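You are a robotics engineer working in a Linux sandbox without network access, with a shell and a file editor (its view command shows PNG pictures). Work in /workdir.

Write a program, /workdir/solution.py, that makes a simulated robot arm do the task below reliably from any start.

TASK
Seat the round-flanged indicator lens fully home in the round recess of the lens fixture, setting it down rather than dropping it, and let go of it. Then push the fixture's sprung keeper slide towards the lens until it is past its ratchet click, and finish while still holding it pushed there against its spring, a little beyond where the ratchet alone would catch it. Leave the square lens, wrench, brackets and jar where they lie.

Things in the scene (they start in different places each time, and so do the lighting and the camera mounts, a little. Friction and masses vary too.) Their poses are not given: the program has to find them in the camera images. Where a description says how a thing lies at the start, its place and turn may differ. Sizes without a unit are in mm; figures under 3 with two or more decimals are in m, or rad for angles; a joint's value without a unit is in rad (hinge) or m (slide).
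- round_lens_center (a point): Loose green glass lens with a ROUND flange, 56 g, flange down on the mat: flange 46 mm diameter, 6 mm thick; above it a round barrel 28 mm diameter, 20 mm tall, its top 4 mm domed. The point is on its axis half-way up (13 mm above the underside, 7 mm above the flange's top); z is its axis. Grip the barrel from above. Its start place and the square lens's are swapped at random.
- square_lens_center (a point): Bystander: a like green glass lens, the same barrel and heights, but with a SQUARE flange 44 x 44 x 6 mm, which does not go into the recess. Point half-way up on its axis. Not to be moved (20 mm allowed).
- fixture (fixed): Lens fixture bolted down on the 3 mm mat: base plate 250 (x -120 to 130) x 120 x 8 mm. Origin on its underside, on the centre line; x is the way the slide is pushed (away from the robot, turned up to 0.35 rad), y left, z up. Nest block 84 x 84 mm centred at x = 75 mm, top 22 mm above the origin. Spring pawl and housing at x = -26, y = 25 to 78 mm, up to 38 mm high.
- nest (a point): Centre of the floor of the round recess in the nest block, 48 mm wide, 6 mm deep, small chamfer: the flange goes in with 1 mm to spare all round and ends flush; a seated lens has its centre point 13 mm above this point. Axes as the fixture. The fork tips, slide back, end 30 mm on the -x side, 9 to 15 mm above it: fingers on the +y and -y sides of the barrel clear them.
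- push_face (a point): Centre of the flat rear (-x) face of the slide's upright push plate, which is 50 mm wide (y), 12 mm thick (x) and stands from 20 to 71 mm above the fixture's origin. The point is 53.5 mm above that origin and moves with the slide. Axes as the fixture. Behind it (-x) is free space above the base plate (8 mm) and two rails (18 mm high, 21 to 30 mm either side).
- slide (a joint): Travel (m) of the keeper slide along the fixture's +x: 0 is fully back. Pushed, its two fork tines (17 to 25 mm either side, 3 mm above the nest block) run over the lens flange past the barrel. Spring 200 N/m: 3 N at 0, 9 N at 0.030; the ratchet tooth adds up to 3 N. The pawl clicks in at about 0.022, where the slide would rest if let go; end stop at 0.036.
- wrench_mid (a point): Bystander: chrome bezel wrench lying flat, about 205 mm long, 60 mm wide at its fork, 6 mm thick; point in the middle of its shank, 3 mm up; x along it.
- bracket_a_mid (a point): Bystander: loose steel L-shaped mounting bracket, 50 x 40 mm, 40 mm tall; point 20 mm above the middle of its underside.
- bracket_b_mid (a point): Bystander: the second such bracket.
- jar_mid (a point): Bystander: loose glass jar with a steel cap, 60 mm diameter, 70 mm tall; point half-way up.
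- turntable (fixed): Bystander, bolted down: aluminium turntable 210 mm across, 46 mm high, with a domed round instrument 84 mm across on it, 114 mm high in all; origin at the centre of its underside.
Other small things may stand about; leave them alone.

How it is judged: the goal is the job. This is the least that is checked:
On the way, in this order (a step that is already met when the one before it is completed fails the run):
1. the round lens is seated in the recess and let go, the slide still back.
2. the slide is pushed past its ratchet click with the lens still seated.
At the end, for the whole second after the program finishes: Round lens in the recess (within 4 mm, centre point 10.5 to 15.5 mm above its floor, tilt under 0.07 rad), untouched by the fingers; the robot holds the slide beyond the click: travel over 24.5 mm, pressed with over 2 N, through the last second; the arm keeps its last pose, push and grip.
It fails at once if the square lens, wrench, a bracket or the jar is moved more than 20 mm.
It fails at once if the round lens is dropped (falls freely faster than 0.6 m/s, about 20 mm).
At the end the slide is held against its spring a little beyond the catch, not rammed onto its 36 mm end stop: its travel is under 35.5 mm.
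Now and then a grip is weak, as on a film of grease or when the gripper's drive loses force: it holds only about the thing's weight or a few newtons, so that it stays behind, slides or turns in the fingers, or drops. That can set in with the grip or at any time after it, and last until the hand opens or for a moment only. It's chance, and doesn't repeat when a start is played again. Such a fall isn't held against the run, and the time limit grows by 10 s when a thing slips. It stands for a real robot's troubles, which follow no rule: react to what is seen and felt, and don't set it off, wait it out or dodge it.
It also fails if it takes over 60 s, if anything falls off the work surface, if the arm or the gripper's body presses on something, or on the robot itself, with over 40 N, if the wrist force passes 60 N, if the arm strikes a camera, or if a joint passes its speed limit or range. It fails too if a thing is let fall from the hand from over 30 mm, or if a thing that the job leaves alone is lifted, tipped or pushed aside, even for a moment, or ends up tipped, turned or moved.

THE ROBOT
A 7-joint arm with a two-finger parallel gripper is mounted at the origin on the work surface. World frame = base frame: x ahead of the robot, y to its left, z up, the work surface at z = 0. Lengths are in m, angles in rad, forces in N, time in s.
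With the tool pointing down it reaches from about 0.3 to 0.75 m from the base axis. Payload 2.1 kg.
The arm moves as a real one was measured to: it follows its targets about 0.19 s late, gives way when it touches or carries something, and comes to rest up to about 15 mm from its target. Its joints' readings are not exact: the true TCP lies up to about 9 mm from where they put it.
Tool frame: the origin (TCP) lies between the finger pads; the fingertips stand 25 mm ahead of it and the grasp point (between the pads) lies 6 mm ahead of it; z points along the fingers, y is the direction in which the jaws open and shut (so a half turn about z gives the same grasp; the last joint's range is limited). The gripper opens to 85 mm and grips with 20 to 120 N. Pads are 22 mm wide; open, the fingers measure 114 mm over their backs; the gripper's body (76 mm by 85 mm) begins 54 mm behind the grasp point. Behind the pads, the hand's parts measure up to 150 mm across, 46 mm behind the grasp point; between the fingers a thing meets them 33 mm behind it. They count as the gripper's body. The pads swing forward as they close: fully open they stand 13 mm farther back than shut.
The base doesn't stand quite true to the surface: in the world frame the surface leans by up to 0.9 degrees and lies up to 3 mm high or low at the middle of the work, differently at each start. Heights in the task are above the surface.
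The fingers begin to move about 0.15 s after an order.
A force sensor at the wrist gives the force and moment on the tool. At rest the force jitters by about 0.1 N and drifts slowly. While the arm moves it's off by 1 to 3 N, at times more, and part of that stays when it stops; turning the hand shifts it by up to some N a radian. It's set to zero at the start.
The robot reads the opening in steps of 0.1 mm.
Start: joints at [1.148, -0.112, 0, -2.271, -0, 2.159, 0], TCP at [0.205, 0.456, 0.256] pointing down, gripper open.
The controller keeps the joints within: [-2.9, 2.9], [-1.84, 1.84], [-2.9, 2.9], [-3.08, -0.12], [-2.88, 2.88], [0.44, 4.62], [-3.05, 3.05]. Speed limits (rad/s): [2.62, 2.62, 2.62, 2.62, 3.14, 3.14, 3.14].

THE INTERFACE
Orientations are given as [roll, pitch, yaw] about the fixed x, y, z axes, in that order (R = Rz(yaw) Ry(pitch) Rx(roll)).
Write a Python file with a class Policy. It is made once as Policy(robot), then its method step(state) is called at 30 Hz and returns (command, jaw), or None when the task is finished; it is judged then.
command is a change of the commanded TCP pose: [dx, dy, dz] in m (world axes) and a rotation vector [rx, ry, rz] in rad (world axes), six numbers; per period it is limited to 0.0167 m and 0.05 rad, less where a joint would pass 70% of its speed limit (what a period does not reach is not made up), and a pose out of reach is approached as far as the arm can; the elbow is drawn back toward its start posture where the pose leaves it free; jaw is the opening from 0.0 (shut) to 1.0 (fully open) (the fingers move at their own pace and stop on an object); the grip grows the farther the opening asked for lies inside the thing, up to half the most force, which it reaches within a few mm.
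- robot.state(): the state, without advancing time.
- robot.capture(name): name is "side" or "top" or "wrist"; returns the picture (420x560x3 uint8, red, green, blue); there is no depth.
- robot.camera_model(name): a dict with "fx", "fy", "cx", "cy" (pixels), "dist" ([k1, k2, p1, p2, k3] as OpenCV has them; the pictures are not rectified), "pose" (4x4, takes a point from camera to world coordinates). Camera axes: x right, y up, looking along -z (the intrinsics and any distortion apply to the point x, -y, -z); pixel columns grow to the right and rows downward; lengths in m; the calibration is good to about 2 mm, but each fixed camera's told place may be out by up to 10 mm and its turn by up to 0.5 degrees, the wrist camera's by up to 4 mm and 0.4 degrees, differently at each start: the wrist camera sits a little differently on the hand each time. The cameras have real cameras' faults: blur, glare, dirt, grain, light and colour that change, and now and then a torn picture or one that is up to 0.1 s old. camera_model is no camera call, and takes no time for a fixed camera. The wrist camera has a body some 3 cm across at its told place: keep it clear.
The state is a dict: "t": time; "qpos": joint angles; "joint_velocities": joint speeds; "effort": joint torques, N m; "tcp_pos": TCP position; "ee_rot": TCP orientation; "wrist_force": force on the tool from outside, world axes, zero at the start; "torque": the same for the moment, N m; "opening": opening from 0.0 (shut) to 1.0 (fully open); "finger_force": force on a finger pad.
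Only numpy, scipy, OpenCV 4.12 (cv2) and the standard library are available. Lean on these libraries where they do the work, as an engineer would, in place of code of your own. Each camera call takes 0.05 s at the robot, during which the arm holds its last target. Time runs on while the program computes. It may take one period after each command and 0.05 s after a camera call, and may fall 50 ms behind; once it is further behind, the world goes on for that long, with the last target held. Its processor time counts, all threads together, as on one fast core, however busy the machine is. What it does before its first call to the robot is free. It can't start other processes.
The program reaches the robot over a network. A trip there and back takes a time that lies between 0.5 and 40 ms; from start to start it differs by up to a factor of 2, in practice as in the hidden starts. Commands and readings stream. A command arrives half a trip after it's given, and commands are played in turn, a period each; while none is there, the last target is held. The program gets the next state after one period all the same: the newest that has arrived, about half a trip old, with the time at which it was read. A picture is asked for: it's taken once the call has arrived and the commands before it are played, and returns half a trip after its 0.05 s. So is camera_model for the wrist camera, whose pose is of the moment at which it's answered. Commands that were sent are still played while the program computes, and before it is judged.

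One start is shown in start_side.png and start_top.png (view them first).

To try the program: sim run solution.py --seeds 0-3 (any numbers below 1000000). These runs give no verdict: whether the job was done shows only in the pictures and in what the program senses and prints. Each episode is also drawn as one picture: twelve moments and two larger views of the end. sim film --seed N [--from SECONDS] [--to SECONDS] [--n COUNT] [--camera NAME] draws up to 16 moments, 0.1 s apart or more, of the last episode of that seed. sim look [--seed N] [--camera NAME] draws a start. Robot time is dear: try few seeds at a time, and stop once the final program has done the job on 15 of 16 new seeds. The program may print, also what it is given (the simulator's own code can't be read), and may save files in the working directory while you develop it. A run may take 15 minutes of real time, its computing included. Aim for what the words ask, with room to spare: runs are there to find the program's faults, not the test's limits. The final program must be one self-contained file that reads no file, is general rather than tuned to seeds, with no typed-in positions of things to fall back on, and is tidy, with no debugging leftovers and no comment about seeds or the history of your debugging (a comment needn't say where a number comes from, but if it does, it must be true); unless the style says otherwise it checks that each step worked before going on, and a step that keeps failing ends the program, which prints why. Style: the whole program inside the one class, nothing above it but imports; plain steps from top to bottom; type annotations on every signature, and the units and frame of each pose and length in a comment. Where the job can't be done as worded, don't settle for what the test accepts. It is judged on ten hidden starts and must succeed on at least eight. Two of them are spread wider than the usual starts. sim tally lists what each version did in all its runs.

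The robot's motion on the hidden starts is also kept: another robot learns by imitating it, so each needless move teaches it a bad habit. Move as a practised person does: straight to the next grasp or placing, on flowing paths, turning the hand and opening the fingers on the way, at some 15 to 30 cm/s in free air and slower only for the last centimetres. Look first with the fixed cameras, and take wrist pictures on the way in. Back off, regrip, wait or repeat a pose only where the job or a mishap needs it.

View /workdir/start_side.png

View /workdir/start_top.png

```bash
cd /workdir; ls -la; sim --help; which sim; python3 -c "import cv2, scipy, numpy; print(cv2.__version__, scipy.__version__, numpy.__version__)"; nproc
```

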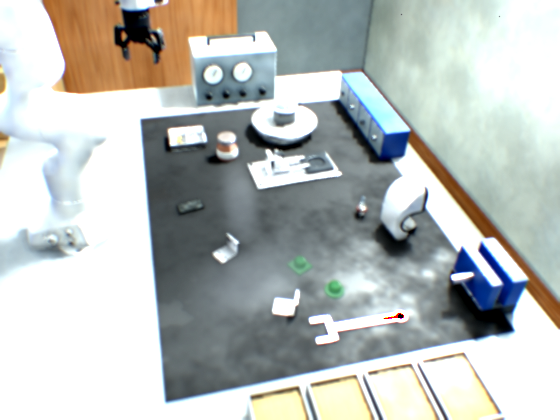

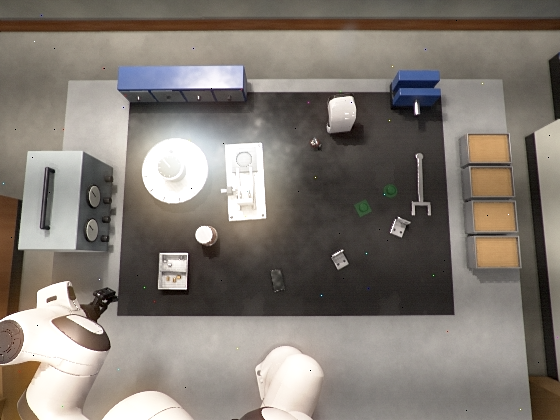

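```text
total 524
drwxr-xr-x  3 agent agent   4096 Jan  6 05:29 .
drwxr-xr-x 23 root  root    4096 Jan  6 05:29 ..
drwxr-xr-x  2 agent agent   4096 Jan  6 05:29 pics
-rw-r--r--  1 agent agent 203483 Jan  1  1970 start_side.png
-rw-r--r--  1 agent agent 318133 Jan  1  1970 start_top.png
usage: sim [-h] {run,look,film,tally} ...

positional arguments:
  {run,look,film,tally}

options:
  -h, --help            show this help message and exit
/bin/sim
4.12.0 1.16.1 2.3.5
4
```

```bash
cd /workdir; for c in run look film tally; do sim $c --help; done; ls pics; sim tally
```

```text
usage: sim run [-h] [--seeds SEEDS] [--film] program

positional arguments:
  program

options:
  -h, --help     show this help message and exit
  --seeds SEEDS
  --film
usage: sim look [-h] [--seed SEED] [--camera CAMERA]

options:
  -h, --help       show this help message and exit
  --seed SEED
  --camera CAMERA
usage: sim film [-h] [--seed SEED] [--from START] [--to STOP] [--n N]
                [--camera CAMERA]

options:
  -h, --help       show this help message and exit
  --seed SEED
  --from START
  --to STOP
  --n N
  --camera CAMERA
usage: sim tally [-h] [program]

positional arguments:
  program

options:
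  -h, --help  show this help message and exit
no runs yet
```

```bash
cd /workdir; for s in 0 1 2 3 4 5; do sim look --seed $s --camera top; done; sim look --seed 0 --camera wrist; sim look --seed 1; ls pics
```

```text
picture: /workdir/pics/look_1.png
picture: /workdir/pics/look_2.png
picture: /workdir/pics/look_3.png
picture: /workdir/pics/look_4.png
picture: /workdir/pics/look_5.png
picture: /workdir/pics/look_6.png
picture: /workdir/pics/look_7.png
picture: /workdir/pics/look_8.png
look_1.png
look_2.png
look_3.png
look_4.png
look_5.png
look_6.png
look_7.png
look_8.png
```

```bash
cd /workdir; python3 -c "
import cv2,numpy as np
ims=[cv2.imread(f'pics/look_{i}.png') for i in range(1,9)]
print([i.shape for i in ims])
cv2.imwrite('/tmp/m.png',np.vstack([np.hstack(ims[:3]),np.hstack(ims[3:6])]))
"
```

View /tmp/m.png

View /workdir/pics/look_7.png

View /workdir/pics/look_8.png

```text
[(420, 560, 3), (420, 560, 3), (420, 560, 3), (420, 560, 3), (420, 560, 3), (420, 560, 3), (420, 560, 3), (420, 560, 3)]
```

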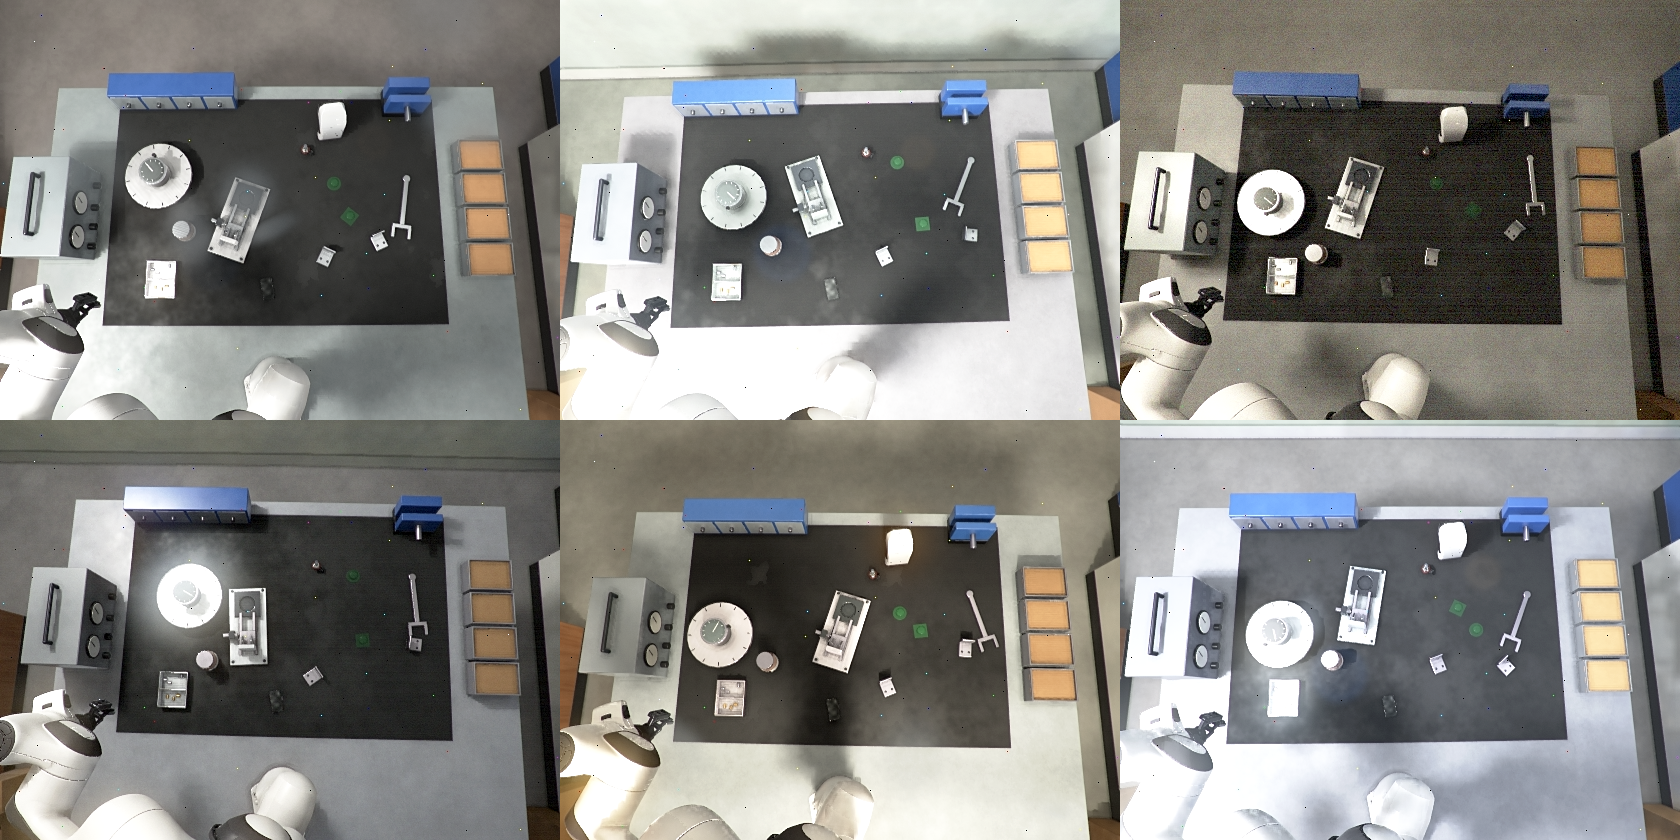

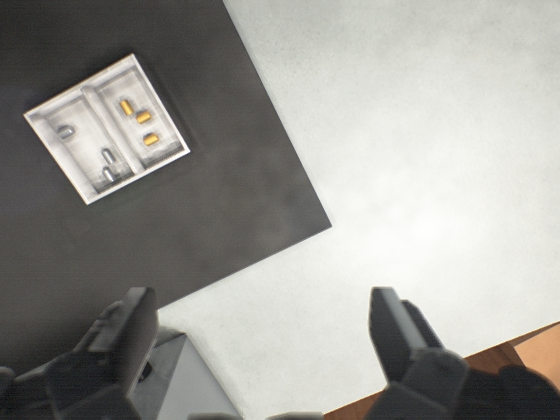

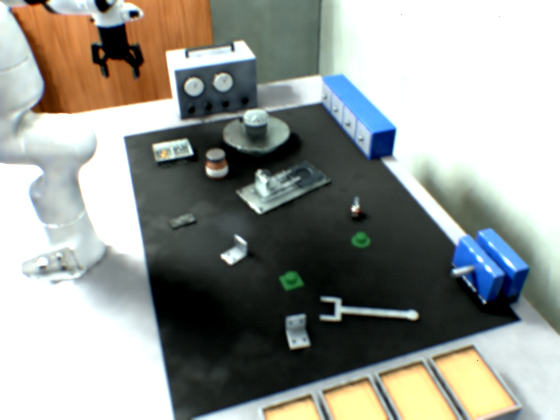

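```bash
cd /workdir; mkdir -p dev data; cat > dev/probe0.py <<'E'
import numpy as np, pickle, time
class Policy:
    def __init__(self, robot):
        self.r=robot
        np.set_printoptions(precision=4,suppress=True)
        d={'state':robot.state()}
        print(d['state'])
        for n in ('top','side','wrist'):
            d[n]=(robot.capture(n),robot.camera_model(n))
            print(n,d[n][1],robot.state()['t'])
        pickle.dump(d,open('data/p0_%d.pkl'%int(time.time()*1000),'wb'))
    def step(self,s):
        return None
E
sim run dev/probe0.py --seeds 0-1; ls data pics
```

```text
seed 0: ran (1.52 s)
  peaks (forces smoothed over 0.04 s; joint_speed as a share of its limit): {'wrist_N': 0.06, 'joint_speed': 0.0}
  printed:
    {'t': 0.0, 'qpos': array([ 1.148 , -0.1097,  0.    , -2.2722,  0.    ,  2.1588,  0.    ]), 'joint_velocities': array([-0.0034, -0.0017, -0.0029, -0.0002,  0.0016,  0.0055,  0.0002]), 'effort': array([ -0.1033, -27.3354,  -0.2231,  23.1644,   0.6593,   2.4752,
             0.0655]), 'tcp_pos': array([0.2048, 0.4552, 0.2547]), 'ee_rot': array([3.1416, 0.0037, 1.148 ]), 'wrist_force': array([0., 0., 0.]), 'torque': array([-0.0026, -0.0017, -0.0039]), 'finger_force': 0.0, 'opening': 0.9997306791569086}
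    top {'fx': 377.475, 'fy': 377.06666666666666, 'cx': 287.94083333333333, 'cy': 210.02499999999998, 'dist': array([-0.0546,  0.0641,  0.0003, -0.    , -0.0207]), 'pose': array([[-0.0101,  0.9844, -0.1759,  0.3105],
           [-0.9999, -0.0112, -0.005 , -0.0448],
           [-0.0069,  0.1758,  0.9844,  1.1934],
           [ 0.    ,  0.    ,  0.    ,  1.    ]])} 0.0583
    side {'fx': 530.25, 'fy': 529.6550000000001, 'cx': 272.19666666666666, 'cy': 195.09166666666667, 'dist': array([0., 0., 0., 0., 0.]), 'pose': array([[ 0.9593,  0.1673, -0.2275,  0.196 ],
           [-0.2824,  0.5709, -0.7709, -1.0947],
           [ 0.0009,  0.8038,  0.5949,  0.8825],
           [ 0.    ,  0.    ,  0.    ,  1.    ]])} 0.125
    wrist {'fx': 369.36666666666673, 'fy': 369.36666666666673, 'cx': 276.93333333333334, 'cy': 209.61666666666667, 'dist': array([0.043, 0.   , 0.   , 0.   , 0.   ]), 'pose': array([[-0.9119, -0.3895, -0.1295,  0.1656],
           [ 0.4104, -0.8654, -0.2876,  0.3847],
           [-0.    , -0.3154,  0.949 ,  0.3728],
           [ 0.    ,  0.    ,  0.    ,  1.    ]])} 0.2083
seed 1: ran (1.5 s)
  peaks (forces smoothed over 0.04 s; joint_speed as a share of its limit): {'wrist_N': 0.05, 'joint_speed': 0.0}
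  printed:
    {'t': 0.0, 'qpos': array([ 1.148 , -0.1096,  0.    , -2.2722,  0.    ,  2.1589, -0.    ]), 'joint_velocities': array([-0.003 ,  0.0002,  0.0037,  0.0029,  0.0019,  0.003 ,  0.0009]), 'effort': array([ -0.3092, -26.9882,  -0.45  ,  23.2866,   0.6665,   2.5048,
             0.0649]), 'tcp_pos': array([0.2048, 0.4553, 0.2547]), 'ee_rot': array([-3.1416,  0.0037,  1.148 ]), 'wrist_force': array([0., 0., 0.]), 'torque': array([ 0.0038, -0.0088,  0.0026]), 'finger_force': 0.0, 'opening': 0.9997306791569086}
    top {'fx': 377.475, 'fy': 377.06666666666666, 'cx': 287.94083333333333, 'cy': 210.02499999999998, 'dist': array([-0.0546,  0.0641,  0.0003, -0.    , -0.0207]), 'pose': array([[-0.0201,  0.985 , -0.1716,  0.3019],
           [-0.9998, -0.0206, -0.0013, -0.0221],
           [-0.0048,  0.1715,  0.9852,  1.2117],
           [ 0.    ,  0.    ,  0.    ,  1.    ]])} 0.0583
    side {'fx': 530.25, 'fy': 529.6550000000001, 'cx': 272.19666666666666, 'cy': 195.09166666666667, 'dist': array([0., 0., 0., 0., 0.]), 'pose': array([[ 0.9518,  0.2138, -0.2198,  0.2064],
           [-0.3046,  0.578 , -0.7571, -1.0723],
           [-0.0348,  0.7876,  0.6153,  0.9091],
           [ 0.    ,  0.    ,  0.    ,  1.    ]])} 0.125
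    wrist {'fx': 369.36666666666673, 'fy': 369.36666666666673, 'cx': 276.93333333333334, 'cy': 209.61666666666667, 'dist': array([0.043, 0.   , 0.   , 0.   , 0.   ]), 'pose': array([[-0.9119, -0.3895, -0.1295,  0.1656],
           [ 0.4104, -0.8654, -0.2876,  0.3847],
           [-0.    , -0.3154,  0.949 ,  0.3727],
           [ 0.    ,  0.    ,  0.    ,  1.    ]])} 0.2
2 run
data:
p0_1799213420908.pkl
p0_1799213421071.pkl

pics:
look_1.png
look_2.png
look_3.png
look_4.png
look_5.png
look_6.png
look_7.png
look_8.png
```

```bash
cd /workdir; cat > dev/u.py <<'E'
import numpy as np, cv2, pickle, glob
from scipy.spatial.transform import Rotation as Rot
np.set_printoptions(precision=4,suppress=True,linewidth=160)
def proj(cam,P):
    T=cam['pose']; q=(np.asarray(P,float)-T[:3,3])@T[:3,:3]
    x=q[...,0]/-q[...,2]; y=q[...,1]/q[...,2]
    k1,k2,p1,p2,k3=cam['dist']; r=x*x+y*y; g=1+r*(k1+r*(k2+r*k3))
    return np.stack([cam['fx']*(x*g+2*p1*x*y+p2*(r+2*x*x))+cam['cx'],cam['fy']*(y*g+p1*(r+2*y*y)+2*p2*x*y)+cam['cy']],-1)
def back(cam,uv,z):
    K=np.array([[cam['fx'],0,cam['cx']],[0,cam['fy'],cam['cy']],[0,0,1]])
    n=cv2.undistortPoints(np.array(uv,float).reshape(-1,1,2),K,cam['dist']).reshape(-1,2)
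    d=np.c_[n[:,0],-n[:,1],-np.ones(len(n))]@cam['pose'][:3,:3].T; o=cam['pose'][:3,3]
    return o+d*((z-o[2])/d[:,2:3])
def ortho(img,cam,x0,x1,y0,y1,z,res):
    xs=np.arange(x1,x0,-res); ys=np.arange(y1,y0,-res)
    X,Y=np.meshgrid(xs,ys,indexing='ij'); uv=proj(cam,np.stack([X,Y,0*X+z],-1)).astype('f4')
    return cv2.remap(img,uv[...,0],uv[...,1],cv2.INTER_CUBIC)
def save(p,im): cv2.imwrite(p,im[...,::-1] if im.ndim==3 else im)
E
python3 -c "
import sys; sys.path.insert(0,'dev')
from u import *
o=[]
for f in sorted(glob.glob('data/p0*')):
    d=pickle.load(open(f,'rb'))
    o.append(np.hstack([ortho(*d[n],0.35,0.8,-0.4,0.3,0.011,0.0008) for n in ('top','side')]))
save('/tmp/m.png',np.vstack(o))
"
```

View /tmp/m.png

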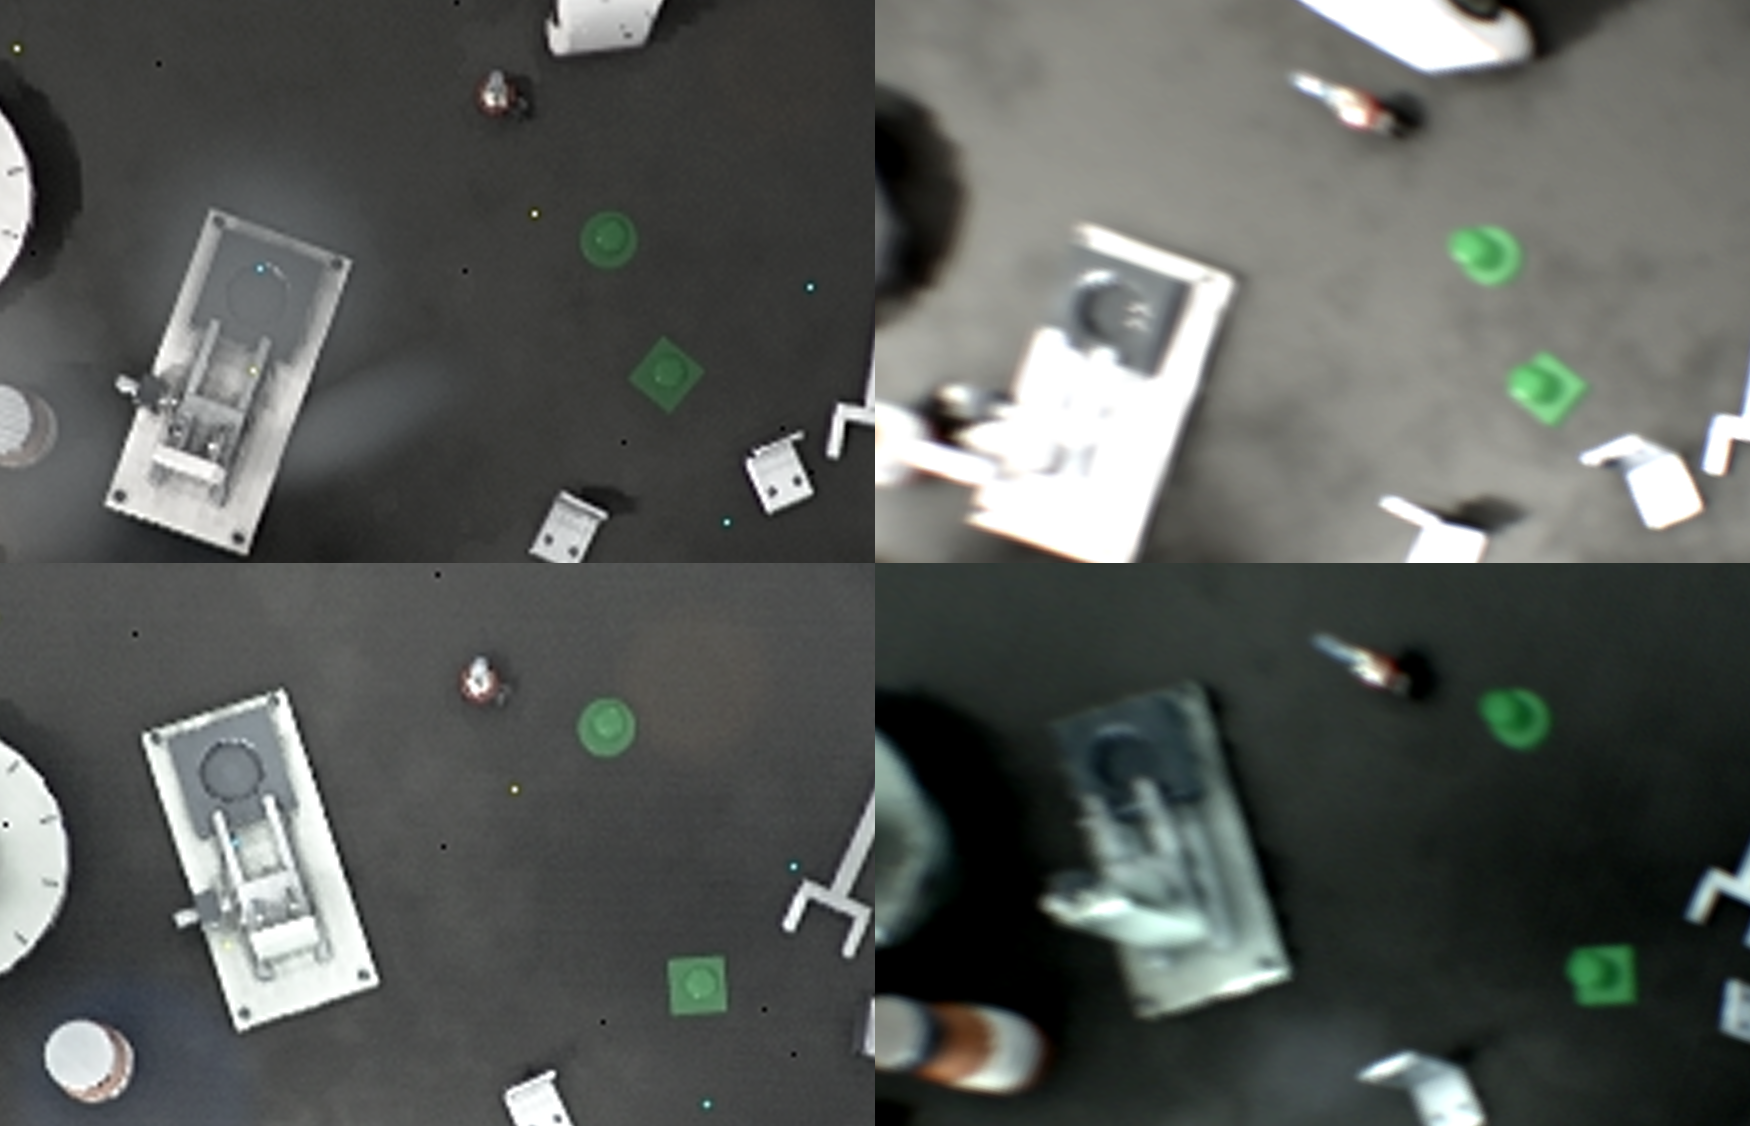

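```bash
cd /workdir; mkdir -p data/top; for s in $(seq 0 59); do p=$(sim look --seed $s --camera top | awk '{print $2}'); mv $p data/top/$s.png; done; ls data/top | wc -l
cat > dev/top.py <<'E'
from u import *
import time
def find_fixture(img,cam):
    res=0.003
    x0,x1,y0,y1=0.2,0.92,-0.42,0.48
    g=cv2.cvtColor(cv2.medianBlur(img,3),cv2.COLOR_RGB2GRAY)
    o=ortho(g,cam,x0,x1,y0,y1,0.011,res).astype('f4')
    o=cv2.GaussianBlur(np.log(o+20),(0,0),0.8)
    h,w=o.shape; best=(-1,)
    for yaw in np.arange(-0.6,0.61,0.03):
        M=cv2.getRotationMatrix2D((w/2,h/2),-np.degrees(yaw),1)
        r=cv2.warpAffine(o,M,(w,h),borderMode=cv2.BORDER_REPLICATE)
        gx=cv2.Sobel(r,-1,1,0,scale=1/8); gy=cv2.Sobel(r,-1,0,1,scale=1/8)
        n=np.hypot(gx,gy)+0.03
        ex=cv2.blur(gx/n,(1,81)); ey=cv2.blur(gy/n,(39,1))
        sides=[np.roll(ex,20,1),-np.roll(ex,-20,1),np.roll(ey,42,0),-np.roll(ey,-41,0)]
        s=sum(sides)/4*0.5+0.5*np.minimum.reduce(sides)
        _,v,_,p=cv2.minMaxLoc(s)
        if v>best[0]:
            q=cv2.invertAffineTransform(M)@[p[0],p[1],1]
            best=(v,x1-q[1]*res-0.005*np.cos(yaw),y1-q[0]*res-0.005*np.sin(yaw),yaw)
    return best
def find_lenses(img,cam):
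    f=cv2.GaussianBlur(img.astype('f4'),(0,0),0.8)
    gr=f[...,1]-(f[...,0]+f[...,2])/2
    gr=gr-cv2.medianBlur(np.clip(gr+128,0,255).astype('u1'),41)+128
    gr2=np.minimum(f[...,1]-f[...,0],f[...,1]-f[...,2])
    res=0.002;x0,x1,y0,y1=0.25,0.85,-0.5,0.45
    o=ortho(gr,cam,x0,x1,y0,y1,0.008,res)
    s=cv2.GaussianBlur(o,(0,0),5); out=[]
    for k in range(3):
        _,v,_,p=cv2.minMaxLoc(s); cv2.circle(s,p,20,0,-1)
        out.append((v,x1-p[1]*res,y1-p[0]*res))
    return out,gr
if __name__=='__main__':
    cam=pickle.load(open(sorted(glob.glob('data/p0*'))[0],'rb'))['top'][1]
    tiles=[]
    for s in range(60):
        img=cv2.imread(f'data/top/{s}.png')[...,::-1].copy()
        t=time.process_time(); b=find_fixture(img,cam); t1=time.process_time(); L,gr=find_lenses(img,cam)
        print(s,np.array(b),np.array(L).ravel(),round(t1-t,3))
        c,sn=np.cos(b[3]),np.sin(b[3])
        P=np.array([[b[1]+c*x-sn*y,b[2]+sn*x+c*y,0.011] for x,y in[(-.12,-.06),(.13,-.06),(.13,.06),(-.12,.06)]])
        cv2.polylines(img,[proj(cam,P).round().astype('i4')],True,(255,0,0))
        for l in L[:2]: cv2.circle(img,tuple(proj(cam,[l[1],l[2],.008]).astype(int)),13,(255,255,0))
        tiles.append(img[100:310,150:450])
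    for k in range(2): save(f'/tmp/m{k}.png',np.vstack([np.hstack(tiles[30*k+i*6:30*k+i*6+6]) for i in range(5)]))
E
python3 dev/top.py
```

View /tmp/m0.png

View /tmp/m1.png

```text
60
0 [ 0.8018  0.4894  0.1207 -0.36  ] [30.1267  0.502  -0.234  29.1543  0.61   -0.188   6.0342  0.312  -0.498 ] 0.154
1 [0.8711 0.5663 0.0702 0.33  ] [44.3051  0.476  -0.274  41.4167  0.68   -0.2     7.1929  0.312  -0.498 ] 0.046
2 [ 0.8666  0.5624  0.136  -0.3   ] [20.8338  0.61   -0.13   20.3665  0.522  -0.246   7.6165  0.564   0.44  ] 0.05
3 [0.851  0.5322 0.0892 0.03  ] [19.9776  0.488  -0.274  19.3812  0.704  -0.254   5.5767  0.312  -0.498 ] 0.047
4 [ 0.8834  0.5131 -0.0174 -0.33  ] [43.5347  0.52   -0.27   42.8     0.578  -0.204   9.0084  0.516   0.394 ] 0.046
5 [ 0.8547  0.6007  0.1118 -0.15  ] [34.283   0.596  -0.2    33.4818  0.522  -0.256   5.9741  0.312  -0.498 ] 0.046
6 [ 0.863   0.5553  0.0578 -0.12  ] [36.2965  0.48   -0.27   32.0879  0.646  -0.256   9.4644  0.826   0.45  ] 0.045
7 [ 0.8784  0.6099 -0.01   -0.24  ] [27.4659  0.45   -0.238  26.5756  0.564  -0.322   6.0296  0.312  -0.498 ] 0.05
8 [0.8782 0.6256 0.1609 0.18  ] [30.912   0.428  -0.14   28.544   0.59   -0.236   5.9548  0.286   0.406 ] 0.044
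9 [0.8268 0.4896 0.1346 0.21  ] [39.5535  0.62   -0.228  38.7396  0.476  -0.18   15.1986  0.252   0.352 ] 0.043
10 [ 0.8722  0.6416 -0.005  -0.27  ] [27.2465  0.566  -0.208  27.1497  0.536  -0.288   6.0073  0.312  -0.49  ] 0.042
11 [ 0.8123  0.5476  0.1389 -0.33  ] [32.1143  0.656  -0.28   28.7349  0.362  -0.296   5.3864  0.274   0.316 ] 0.042
12 [ 0.8966  0.4946  0.2004 -0.24  ] [38.2996  0.462  -0.268  37.4663  0.68   -0.232   6.0031  0.284   0.41  ] 0.042
13 [ 0.829   0.5843  0.084  -0.15  ] [20.6154  0.452  -0.224  17.2784  0.694  -0.154   5.5324  0.31   -0.498 ] 0.042
14 [ 0.8557  0.6561 -0.0052  0.24  ] [29.6538  0.598  -0.178  27.3996  0.682  -0.24    5.9206  0.556   0.35  ] 0.045
15 [ 0.9004  0.5704  0.1406 -0.33  ] [26.4347  0.656  -0.194  25.1292  0.5    -0.3     6.0804  0.284   0.412 ] 0.042
16 [ 0.8766  0.6021 -0.0822 -0.09  ] [40.6664  0.512  -0.288  39.1479  0.502  -0.188   7.684   0.776   0.004 ] 0.042
17 [ 0.8594  0.5662  0.0232 -0.12  ] [34.0673  0.51   -0.272  32.3999  0.644  -0.286   5.9033  0.312  -0.498 ] 0.043
18 [ 0.863  0.649  0.12  -0.33 ] [53.384   0.462  -0.194  51.3754  0.684  -0.25    6.5943  0.322   0.32  ] 0.045
19 [ 0.8915  0.5227  0.1295 -0.3   ] [29.9183  0.66   -0.186  29.4893  0.558  -0.232   5.4951  0.284   0.414 ] 0.046
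20 [0.8797 0.519  0.027  0.    ] [35.7212  0.626  -0.198  28.607   0.558  -0.316   6.4099  0.284   0.41  ] 0.044
21 [0.8731 0.5871 0.139  0.12  ] [34.3528  0.488  -0.224  33.8159  0.55   -0.15    6.6215  0.312  -0.498 ] 0.045
22 [0.8518 0.627  0.0592 0.12  ] [29.5988  0.63   -0.27   23.9336  0.534  -0.34    6.3185  0.312  -0.498 ] 0.043
23 [ 0.8792  0.5156  0.0657 -0.3   ] [30.6318  0.552  -0.212  21.7801  0.65   -0.208   5.7411  0.312  -0.498 ] 0.044
24 [ 0.8774  0.5109 -0.0406 -0.03  ] [25.4463  0.516  -0.24   24.7888  0.562  -0.164   7.9291  0.628   0.352 ] 0.048
25 [ 0.856   0.5926 -0.0952 -0.06  ] [28.6297  0.708  -0.236  28.2002  0.47   -0.232   6.0766  0.312  -0.498 ] 0.047
26 [ 0.875   0.5391 -0.039   0.12  ] [29.0799  0.542  -0.252  28.8847  0.656  -0.276   6.1067  0.312  -0.498 ] 0.048
27 [ 0.8585  0.6547 -0.0329 -0.15  ] [33.464   0.516  -0.238  31.136   0.598  -0.212   5.8051  0.312  -0.498 ] 0.048
28 [ 0.8893  0.4817  0.1428 -0.36  ] [27.1295  0.462  -0.264  25.9243  0.662  -0.224   5.5379  0.312  -0.498 ] 0.045
29 [ 0.8675  0.5652  0.0778 -0.15  ] [26.1003  0.494  -0.326  25.8973  0.558  -0.174  11.6924  0.528   0.328 ] 0.05
30 [ 0.8848  0.5854 -0.0069  0.09  ] [29.3149  0.634  -0.246  26.8744  0.426  -0.138   5.4196  0.312  -0.498 ] 0.05
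31 [ 0.8551  0.519  -0.0186 -0.06  ] [31.1642  0.484  -0.246  30.7971  0.55   -0.128  11.3381  0.774  -0.498 ] 0.048
32 [ 0.8412  0.5279  0.1064 -0.12  ] [17.7149  0.59   -0.132  17.4622  0.666  -0.216   7.9241  0.316  -0.498 ] 0.045
33 [ 0.8819  0.5311  0.1773 -0.21  ] [38.5866  0.532  -0.272  38.0403  0.648  -0.214   6.1442  0.312  -0.498 ] 0.048
34 [0.8836 0.5672 0.0276 0.09  ] [30.2568  0.628  -0.248  29.3561  0.588  -0.336   8.619   0.28    0.376 ] 0.047
35 [ 0.8632  0.5292 -0.0345  0.33  ] [34.4139  0.624  -0.198  33.1921  0.374  -0.392   5.3492  0.312  -0.498 ] 0.047
36 [ 0.8677  0.6235  0.0213 -0.09  ] [26.9172  0.538  -0.238  25.3368  0.602  -0.32    4.8434  0.624   0.364 ] 0.047
37 [0.8397 0.5805 0.0816 0.03  ] [37.8282  0.63   -0.314  36.388   0.446  -0.29    9.3424  0.44    0.298 ] 0.047
38 [ 0.88    0.5336 -0.0648  0.06  ] [30.3234  0.608  -0.218  27.6441  0.648  -0.286   7.5305  0.418   0.24  ] 0.045
39 [ 0.8229  0.5936 -0.0254 -0.12  ] [10.2157  0.672  -0.214   9.0983  0.44   -0.112   7.409   0.43    0.322 ] 0.046
40 [ 0.8606  0.5402  0.0236 -0.3   ] [37.0224  0.6    -0.244  36.1789  0.546  -0.312   6.1209  0.576   0.322 ] 0.046
41 [0.8669 0.5685 0.0753 0.24  ] [26.7228  0.676  -0.238  25.1944  0.488  -0.312   5.7592  0.312  -0.498 ] 0.047
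42 [ 0.8842  0.6248 -0.0226  0.12  ] [30.0877  0.508  -0.216  30.0556  0.67   -0.25    5.0463  0.312  -0.492 ] 0.05
43 [ 0.8458  0.5439  0.0173 -0.15  ] [31.0893  0.474  -0.232  30.6461  0.704  -0.2     6.1781  0.312  -0.498 ] 0.045
44 [0.8318 0.4818 0.1384 0.36  ] [28.8477  0.49   -0.254  27.5412  0.608  -0.164  16.4469  0.564   0.384 ] 0.044
45 [0.8619 0.6442 0.1001 0.21  ] [43.1081  0.64   -0.208  42.1673  0.498  -0.31    6.1231  0.312  -0.498 ] 0.046
46 [ 0.8697  0.5966  0.0365 -0.24  ] [29.7604  0.632  -0.24   28.4245  0.552  -0.152   7.3321  0.366   0.374 ] 0.045
47 [ 0.8175  0.5463  0.0581 -0.24  ] [22.0091  0.7    -0.182  20.9859  0.516  -0.294  11.4564  0.588   0.302 ] 0.047
48 [ 0.8486  0.6104 -0.0167  0.09  ] [22.2432  0.626  -0.258  21.702   0.534  -0.208   6.4358  0.414   0.242 ] 0.044
49 [0.8868 0.5386 0.1787 0.09  ] [23.4245  0.476  -0.272  23.3045  0.624  -0.236   5.293   0.312  -0.498 ] 0.045
50 [0.8678 0.5315 0.0329 0.33  ] [27.7586  0.456  -0.192  26.2009  0.584  -0.268   5.2898  0.312  -0.498 ] 0.044
51 [ 0.8783  0.5525  0.1482 -0.21  ] [30.6402  0.632  -0.25   30.6343  0.51   -0.21   12.6215  0.85   -0.212 ] 0.045
52 [ 0.8876  0.4964 -0.0069 -0.24  ] [27.2828  0.44   -0.27   26.6021  0.64   -0.19    5.2593  0.312  -0.498 ] 0.049
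53 [0.8704 0.5786 0.1865 0.3   ] [30.4304  0.52   -0.21   30.0572  0.672  -0.244   6.4077  0.28    0.358 ] 0.045
54 [ 0.8477  0.5775 -0.0179  0.33  ] [45.1831  0.652  -0.254  42.7221  0.466  -0.302   6.91    0.3     0.328 ] 0.045
55 [ 0.8919  0.542   0.1565 -0.21  ] [24.6025  0.53   -0.326  24.2383  0.668  -0.268   6.4327  0.536   0.356 ] 0.044
56 [0.8655 0.511  0.0976 0.03  ] [50.1915  0.446  -0.176  49.9934  0.692  -0.232   6.3243  0.312  -0.498 ] 0.044
57 [ 0.8697  0.5072  0.0847 -0.12  ] [38.3616  0.598  -0.264  37.5699  0.672  -0.24    6.1202  0.674   0.316 ] 0.048
58 [ 0.8583  0.6157  0.0009 -0.24  ] [40.535   0.526  -0.358  39.9644  0.638  -0.24    6.4952  0.312  -0.498 ] 0.045
59 [ 0.8521  0.5217  0.0044 -0.12  ] [27.8662  0.612  -0.178  26.6396  0.448  -0.322   5.9231  0.312  -0.498 ] 0.045
```

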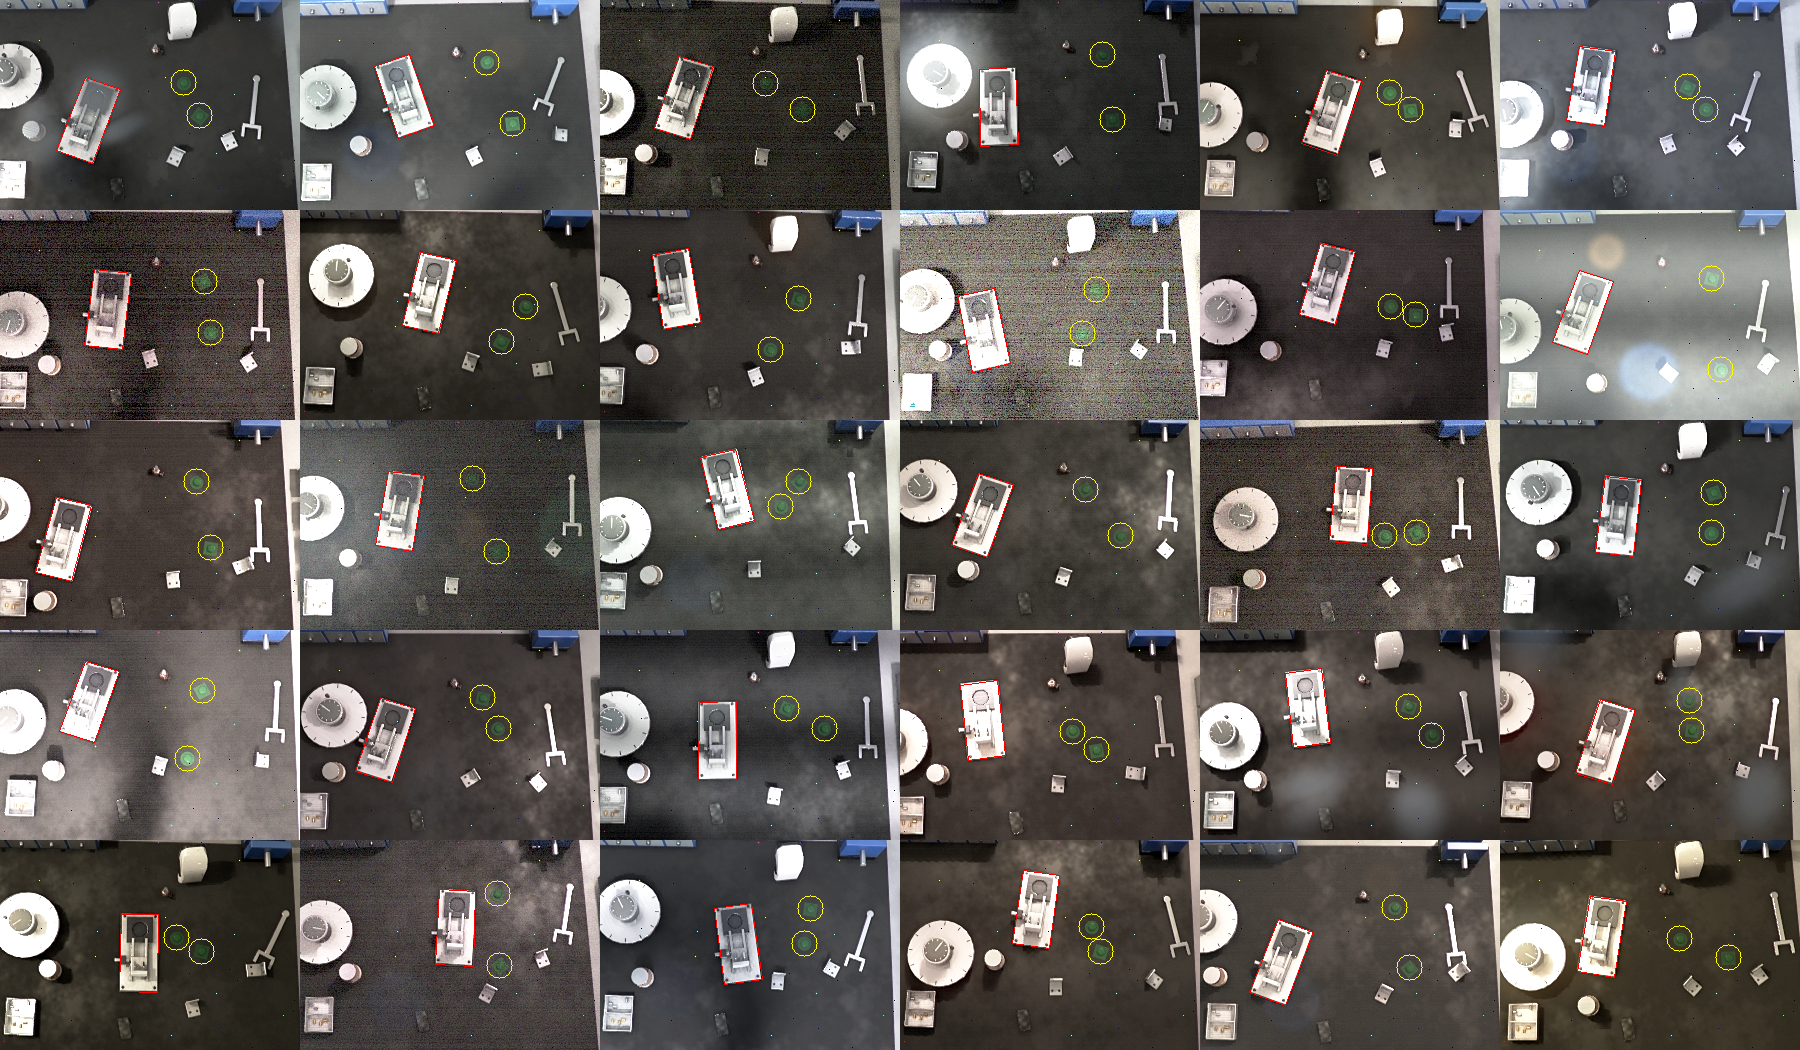

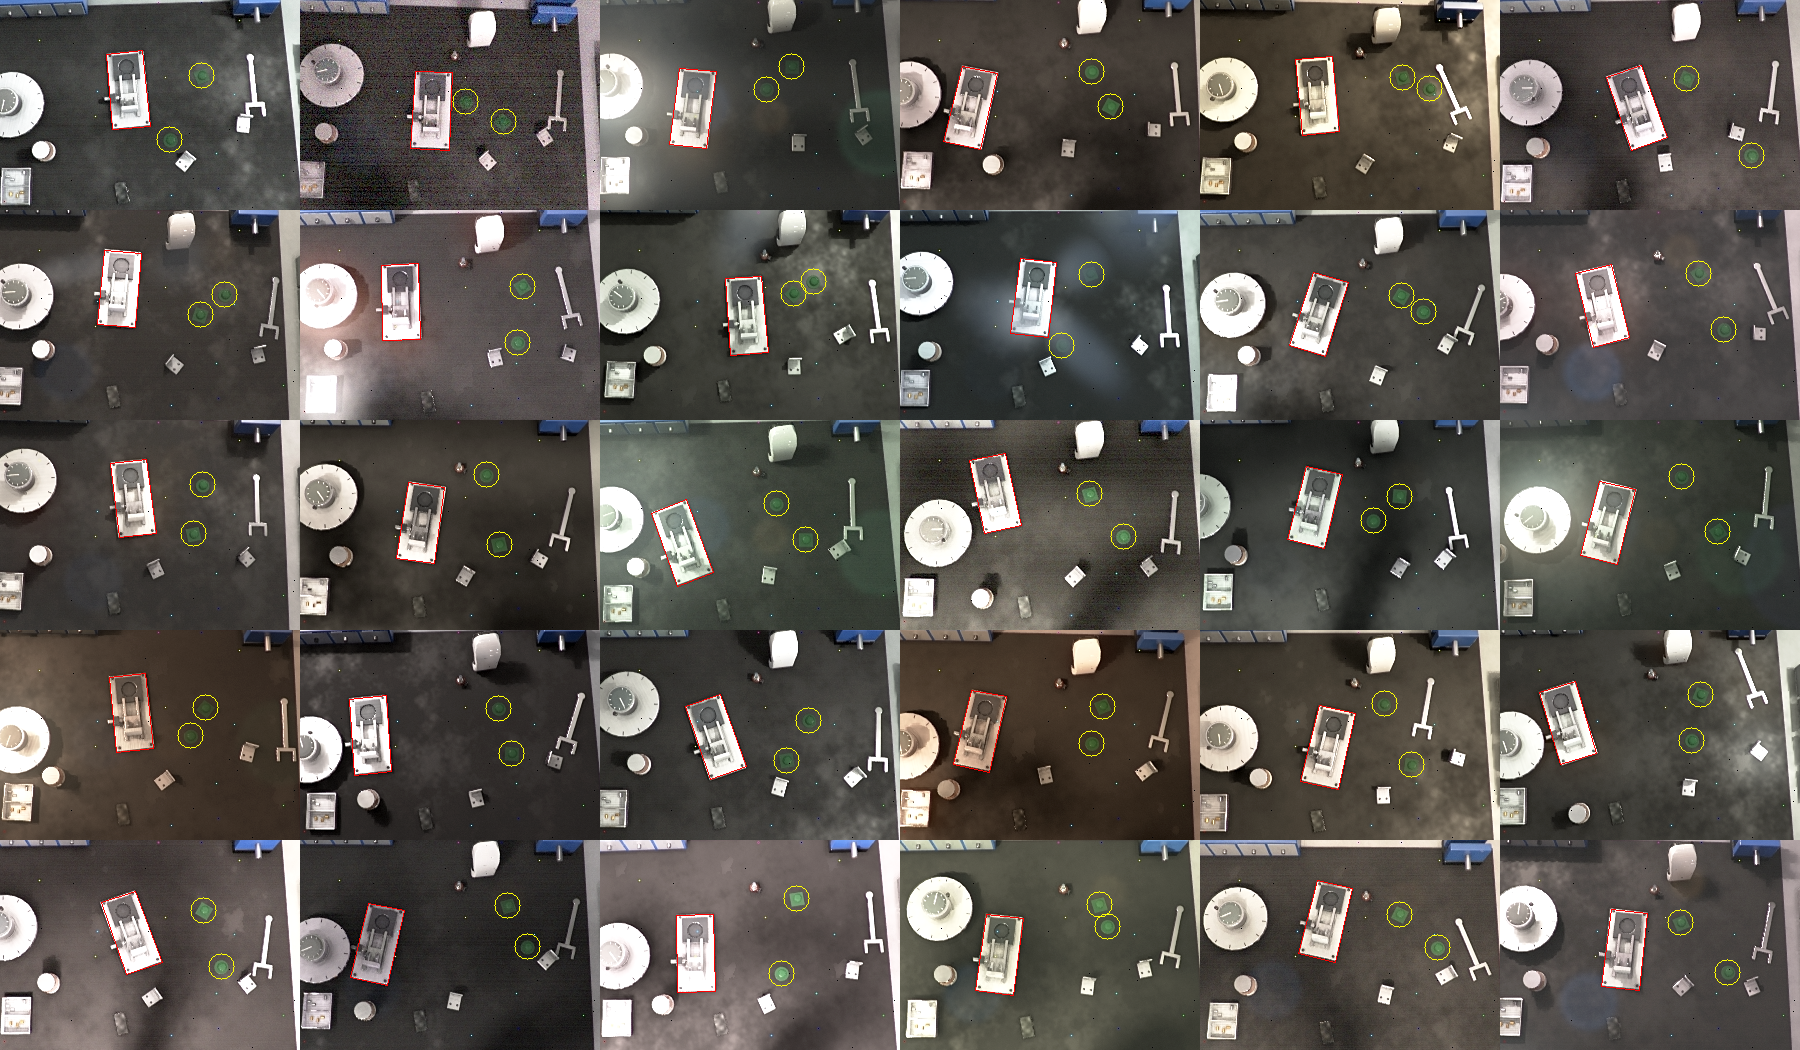

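```bash
cd /workdir; cat > dev/probe1.py <<'E'
import sys; sys.path.insert(0,'/workdir/dev')
import numpy as np, pickle, time
from u import *
from top import *
class Policy:
    def __init__(self, robot):
        self.r=robot; self.log=[]; self.pics=[]; self.g=self.run(); self.jaw=1.0
    def step(self,s):
        self.s=s
        try: c=next(self.g)
        except StopIteration:
            pickle.dump((self.log,self.pics),open('data/p1_%d.pkl'%int(time.time()*1000),'wb')); return None
        self.log.append((s,self.p.copy(),self.yaw,self.jaw)); return c,self.jaw
    def pic(self,tag,n='wrist'):
        a=self.r.state(); im=self.r.capture(n); b=self.r.state(); cam=self.r.camera_model(n); c=self.r.state()
        self.pics.append((tag,im,cam,a,b,c)); return im,cam
    def go(self,p,yaw,v=0.25,hold=20,snap=0):
        p0=self.p.copy(); y0=self.yaw; p=np.array(p)
        n=int(max(np.linalg.norm(p-p0)/v*1.5,abs(yaw-y0)*1.5,0.5)*30)
        for i in range(1,n+1):
            u=i/n; u=u*u*(3-2*u); q=p0+(p-p0)*u; y=y0+(yaw-y0)*u
            c=[*(q-self.p),0,0,y-self.yaw]; self.p=q; self.yaw=y
            yield c
            if snap and i%snap==0: self.pic('mv')
        for i in range(hold): yield [0]*6
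    def run(self):
        self.p=self.s['tcp_pos'].copy(); self.yaw=self.s['ee_rot'][2]
        im,cam=self.pic('top','top'); _,x,y,a=find_fixture(im,cam); L,_=find_lenses(im,cam)
        print(x,y,a,L)
        F=lambda u,v,z:[x+np.cos(a)*u-np.sin(a)*v,y+np.sin(a)*u+np.cos(a)*v,z]
        yield from self.go(F(0.02,0,0.22),a,snap=10); self.pic('f0')
        yield from self.go(F(0.075,0,0.13),a); self.pic('f1')
        self.jaw=0.33
        yield from self.go(F(0.075,0,0.085),a); self.pic('f2')
        self.jaw=0.0
        yield from self.go(F(0.0,0,0.13),a); self.pic('f3')
        yield from self.go(F(-0.09,0,0.12),a); self.pic('f4')
        self.jaw=0.6
        l=L[0]
        yield from self.go([l[1],l[2],0.16],a,snap=8); self.pic('l0')
        yield from self.go([l[1],l[2],0.08],a); self.pic('l1')
        l=L[1]
        yield from self.go([l[1],l[2],0.11],a); self.pic('l2')
E
sim run dev/probe1.py --seeds 1-2
```

```text
seed 1: ran (17.53 s, 0.08 s of it while the program computed)
  peaks (forces smoothed over 0.04 s; joint_speed as a share of its limit): {'wrist_N': 1.61, 'joint_speed': 0.3}
  printed:
    0.5566662248779466 0.08910910203543594 0.33000000000000085 [(42.82080841064453, 0.46199999999999997, -0.25799999999999995), (40.279117584228516, 0.6699999999999999, -0.186), (6.218129634857178, 0.2739999999999999, 0.446)]
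seed 2: ran (16.94 s, 0.08 s of it while the program computed)
  peaks (forces smoothed over 0.04 s; joint_speed as a share of its limit): {'wrist_N': 1.64, 'joint_speed': 0.26}
  printed:
    0.5604588540474212 0.1397669779713514 -0.2999999999999997 [(21.82855224609375, 0.618, -0.12999999999999995), (21.082679748535156, 0.53, -0.25200000000000006), (6.990627288818359, 0.568, 0.424)]
seed 1 drawn, picture: /workdir/pics/film_4_1.png
seed 2 drawn, picture: /workdir/pics/film_4_2.png
2 run
```

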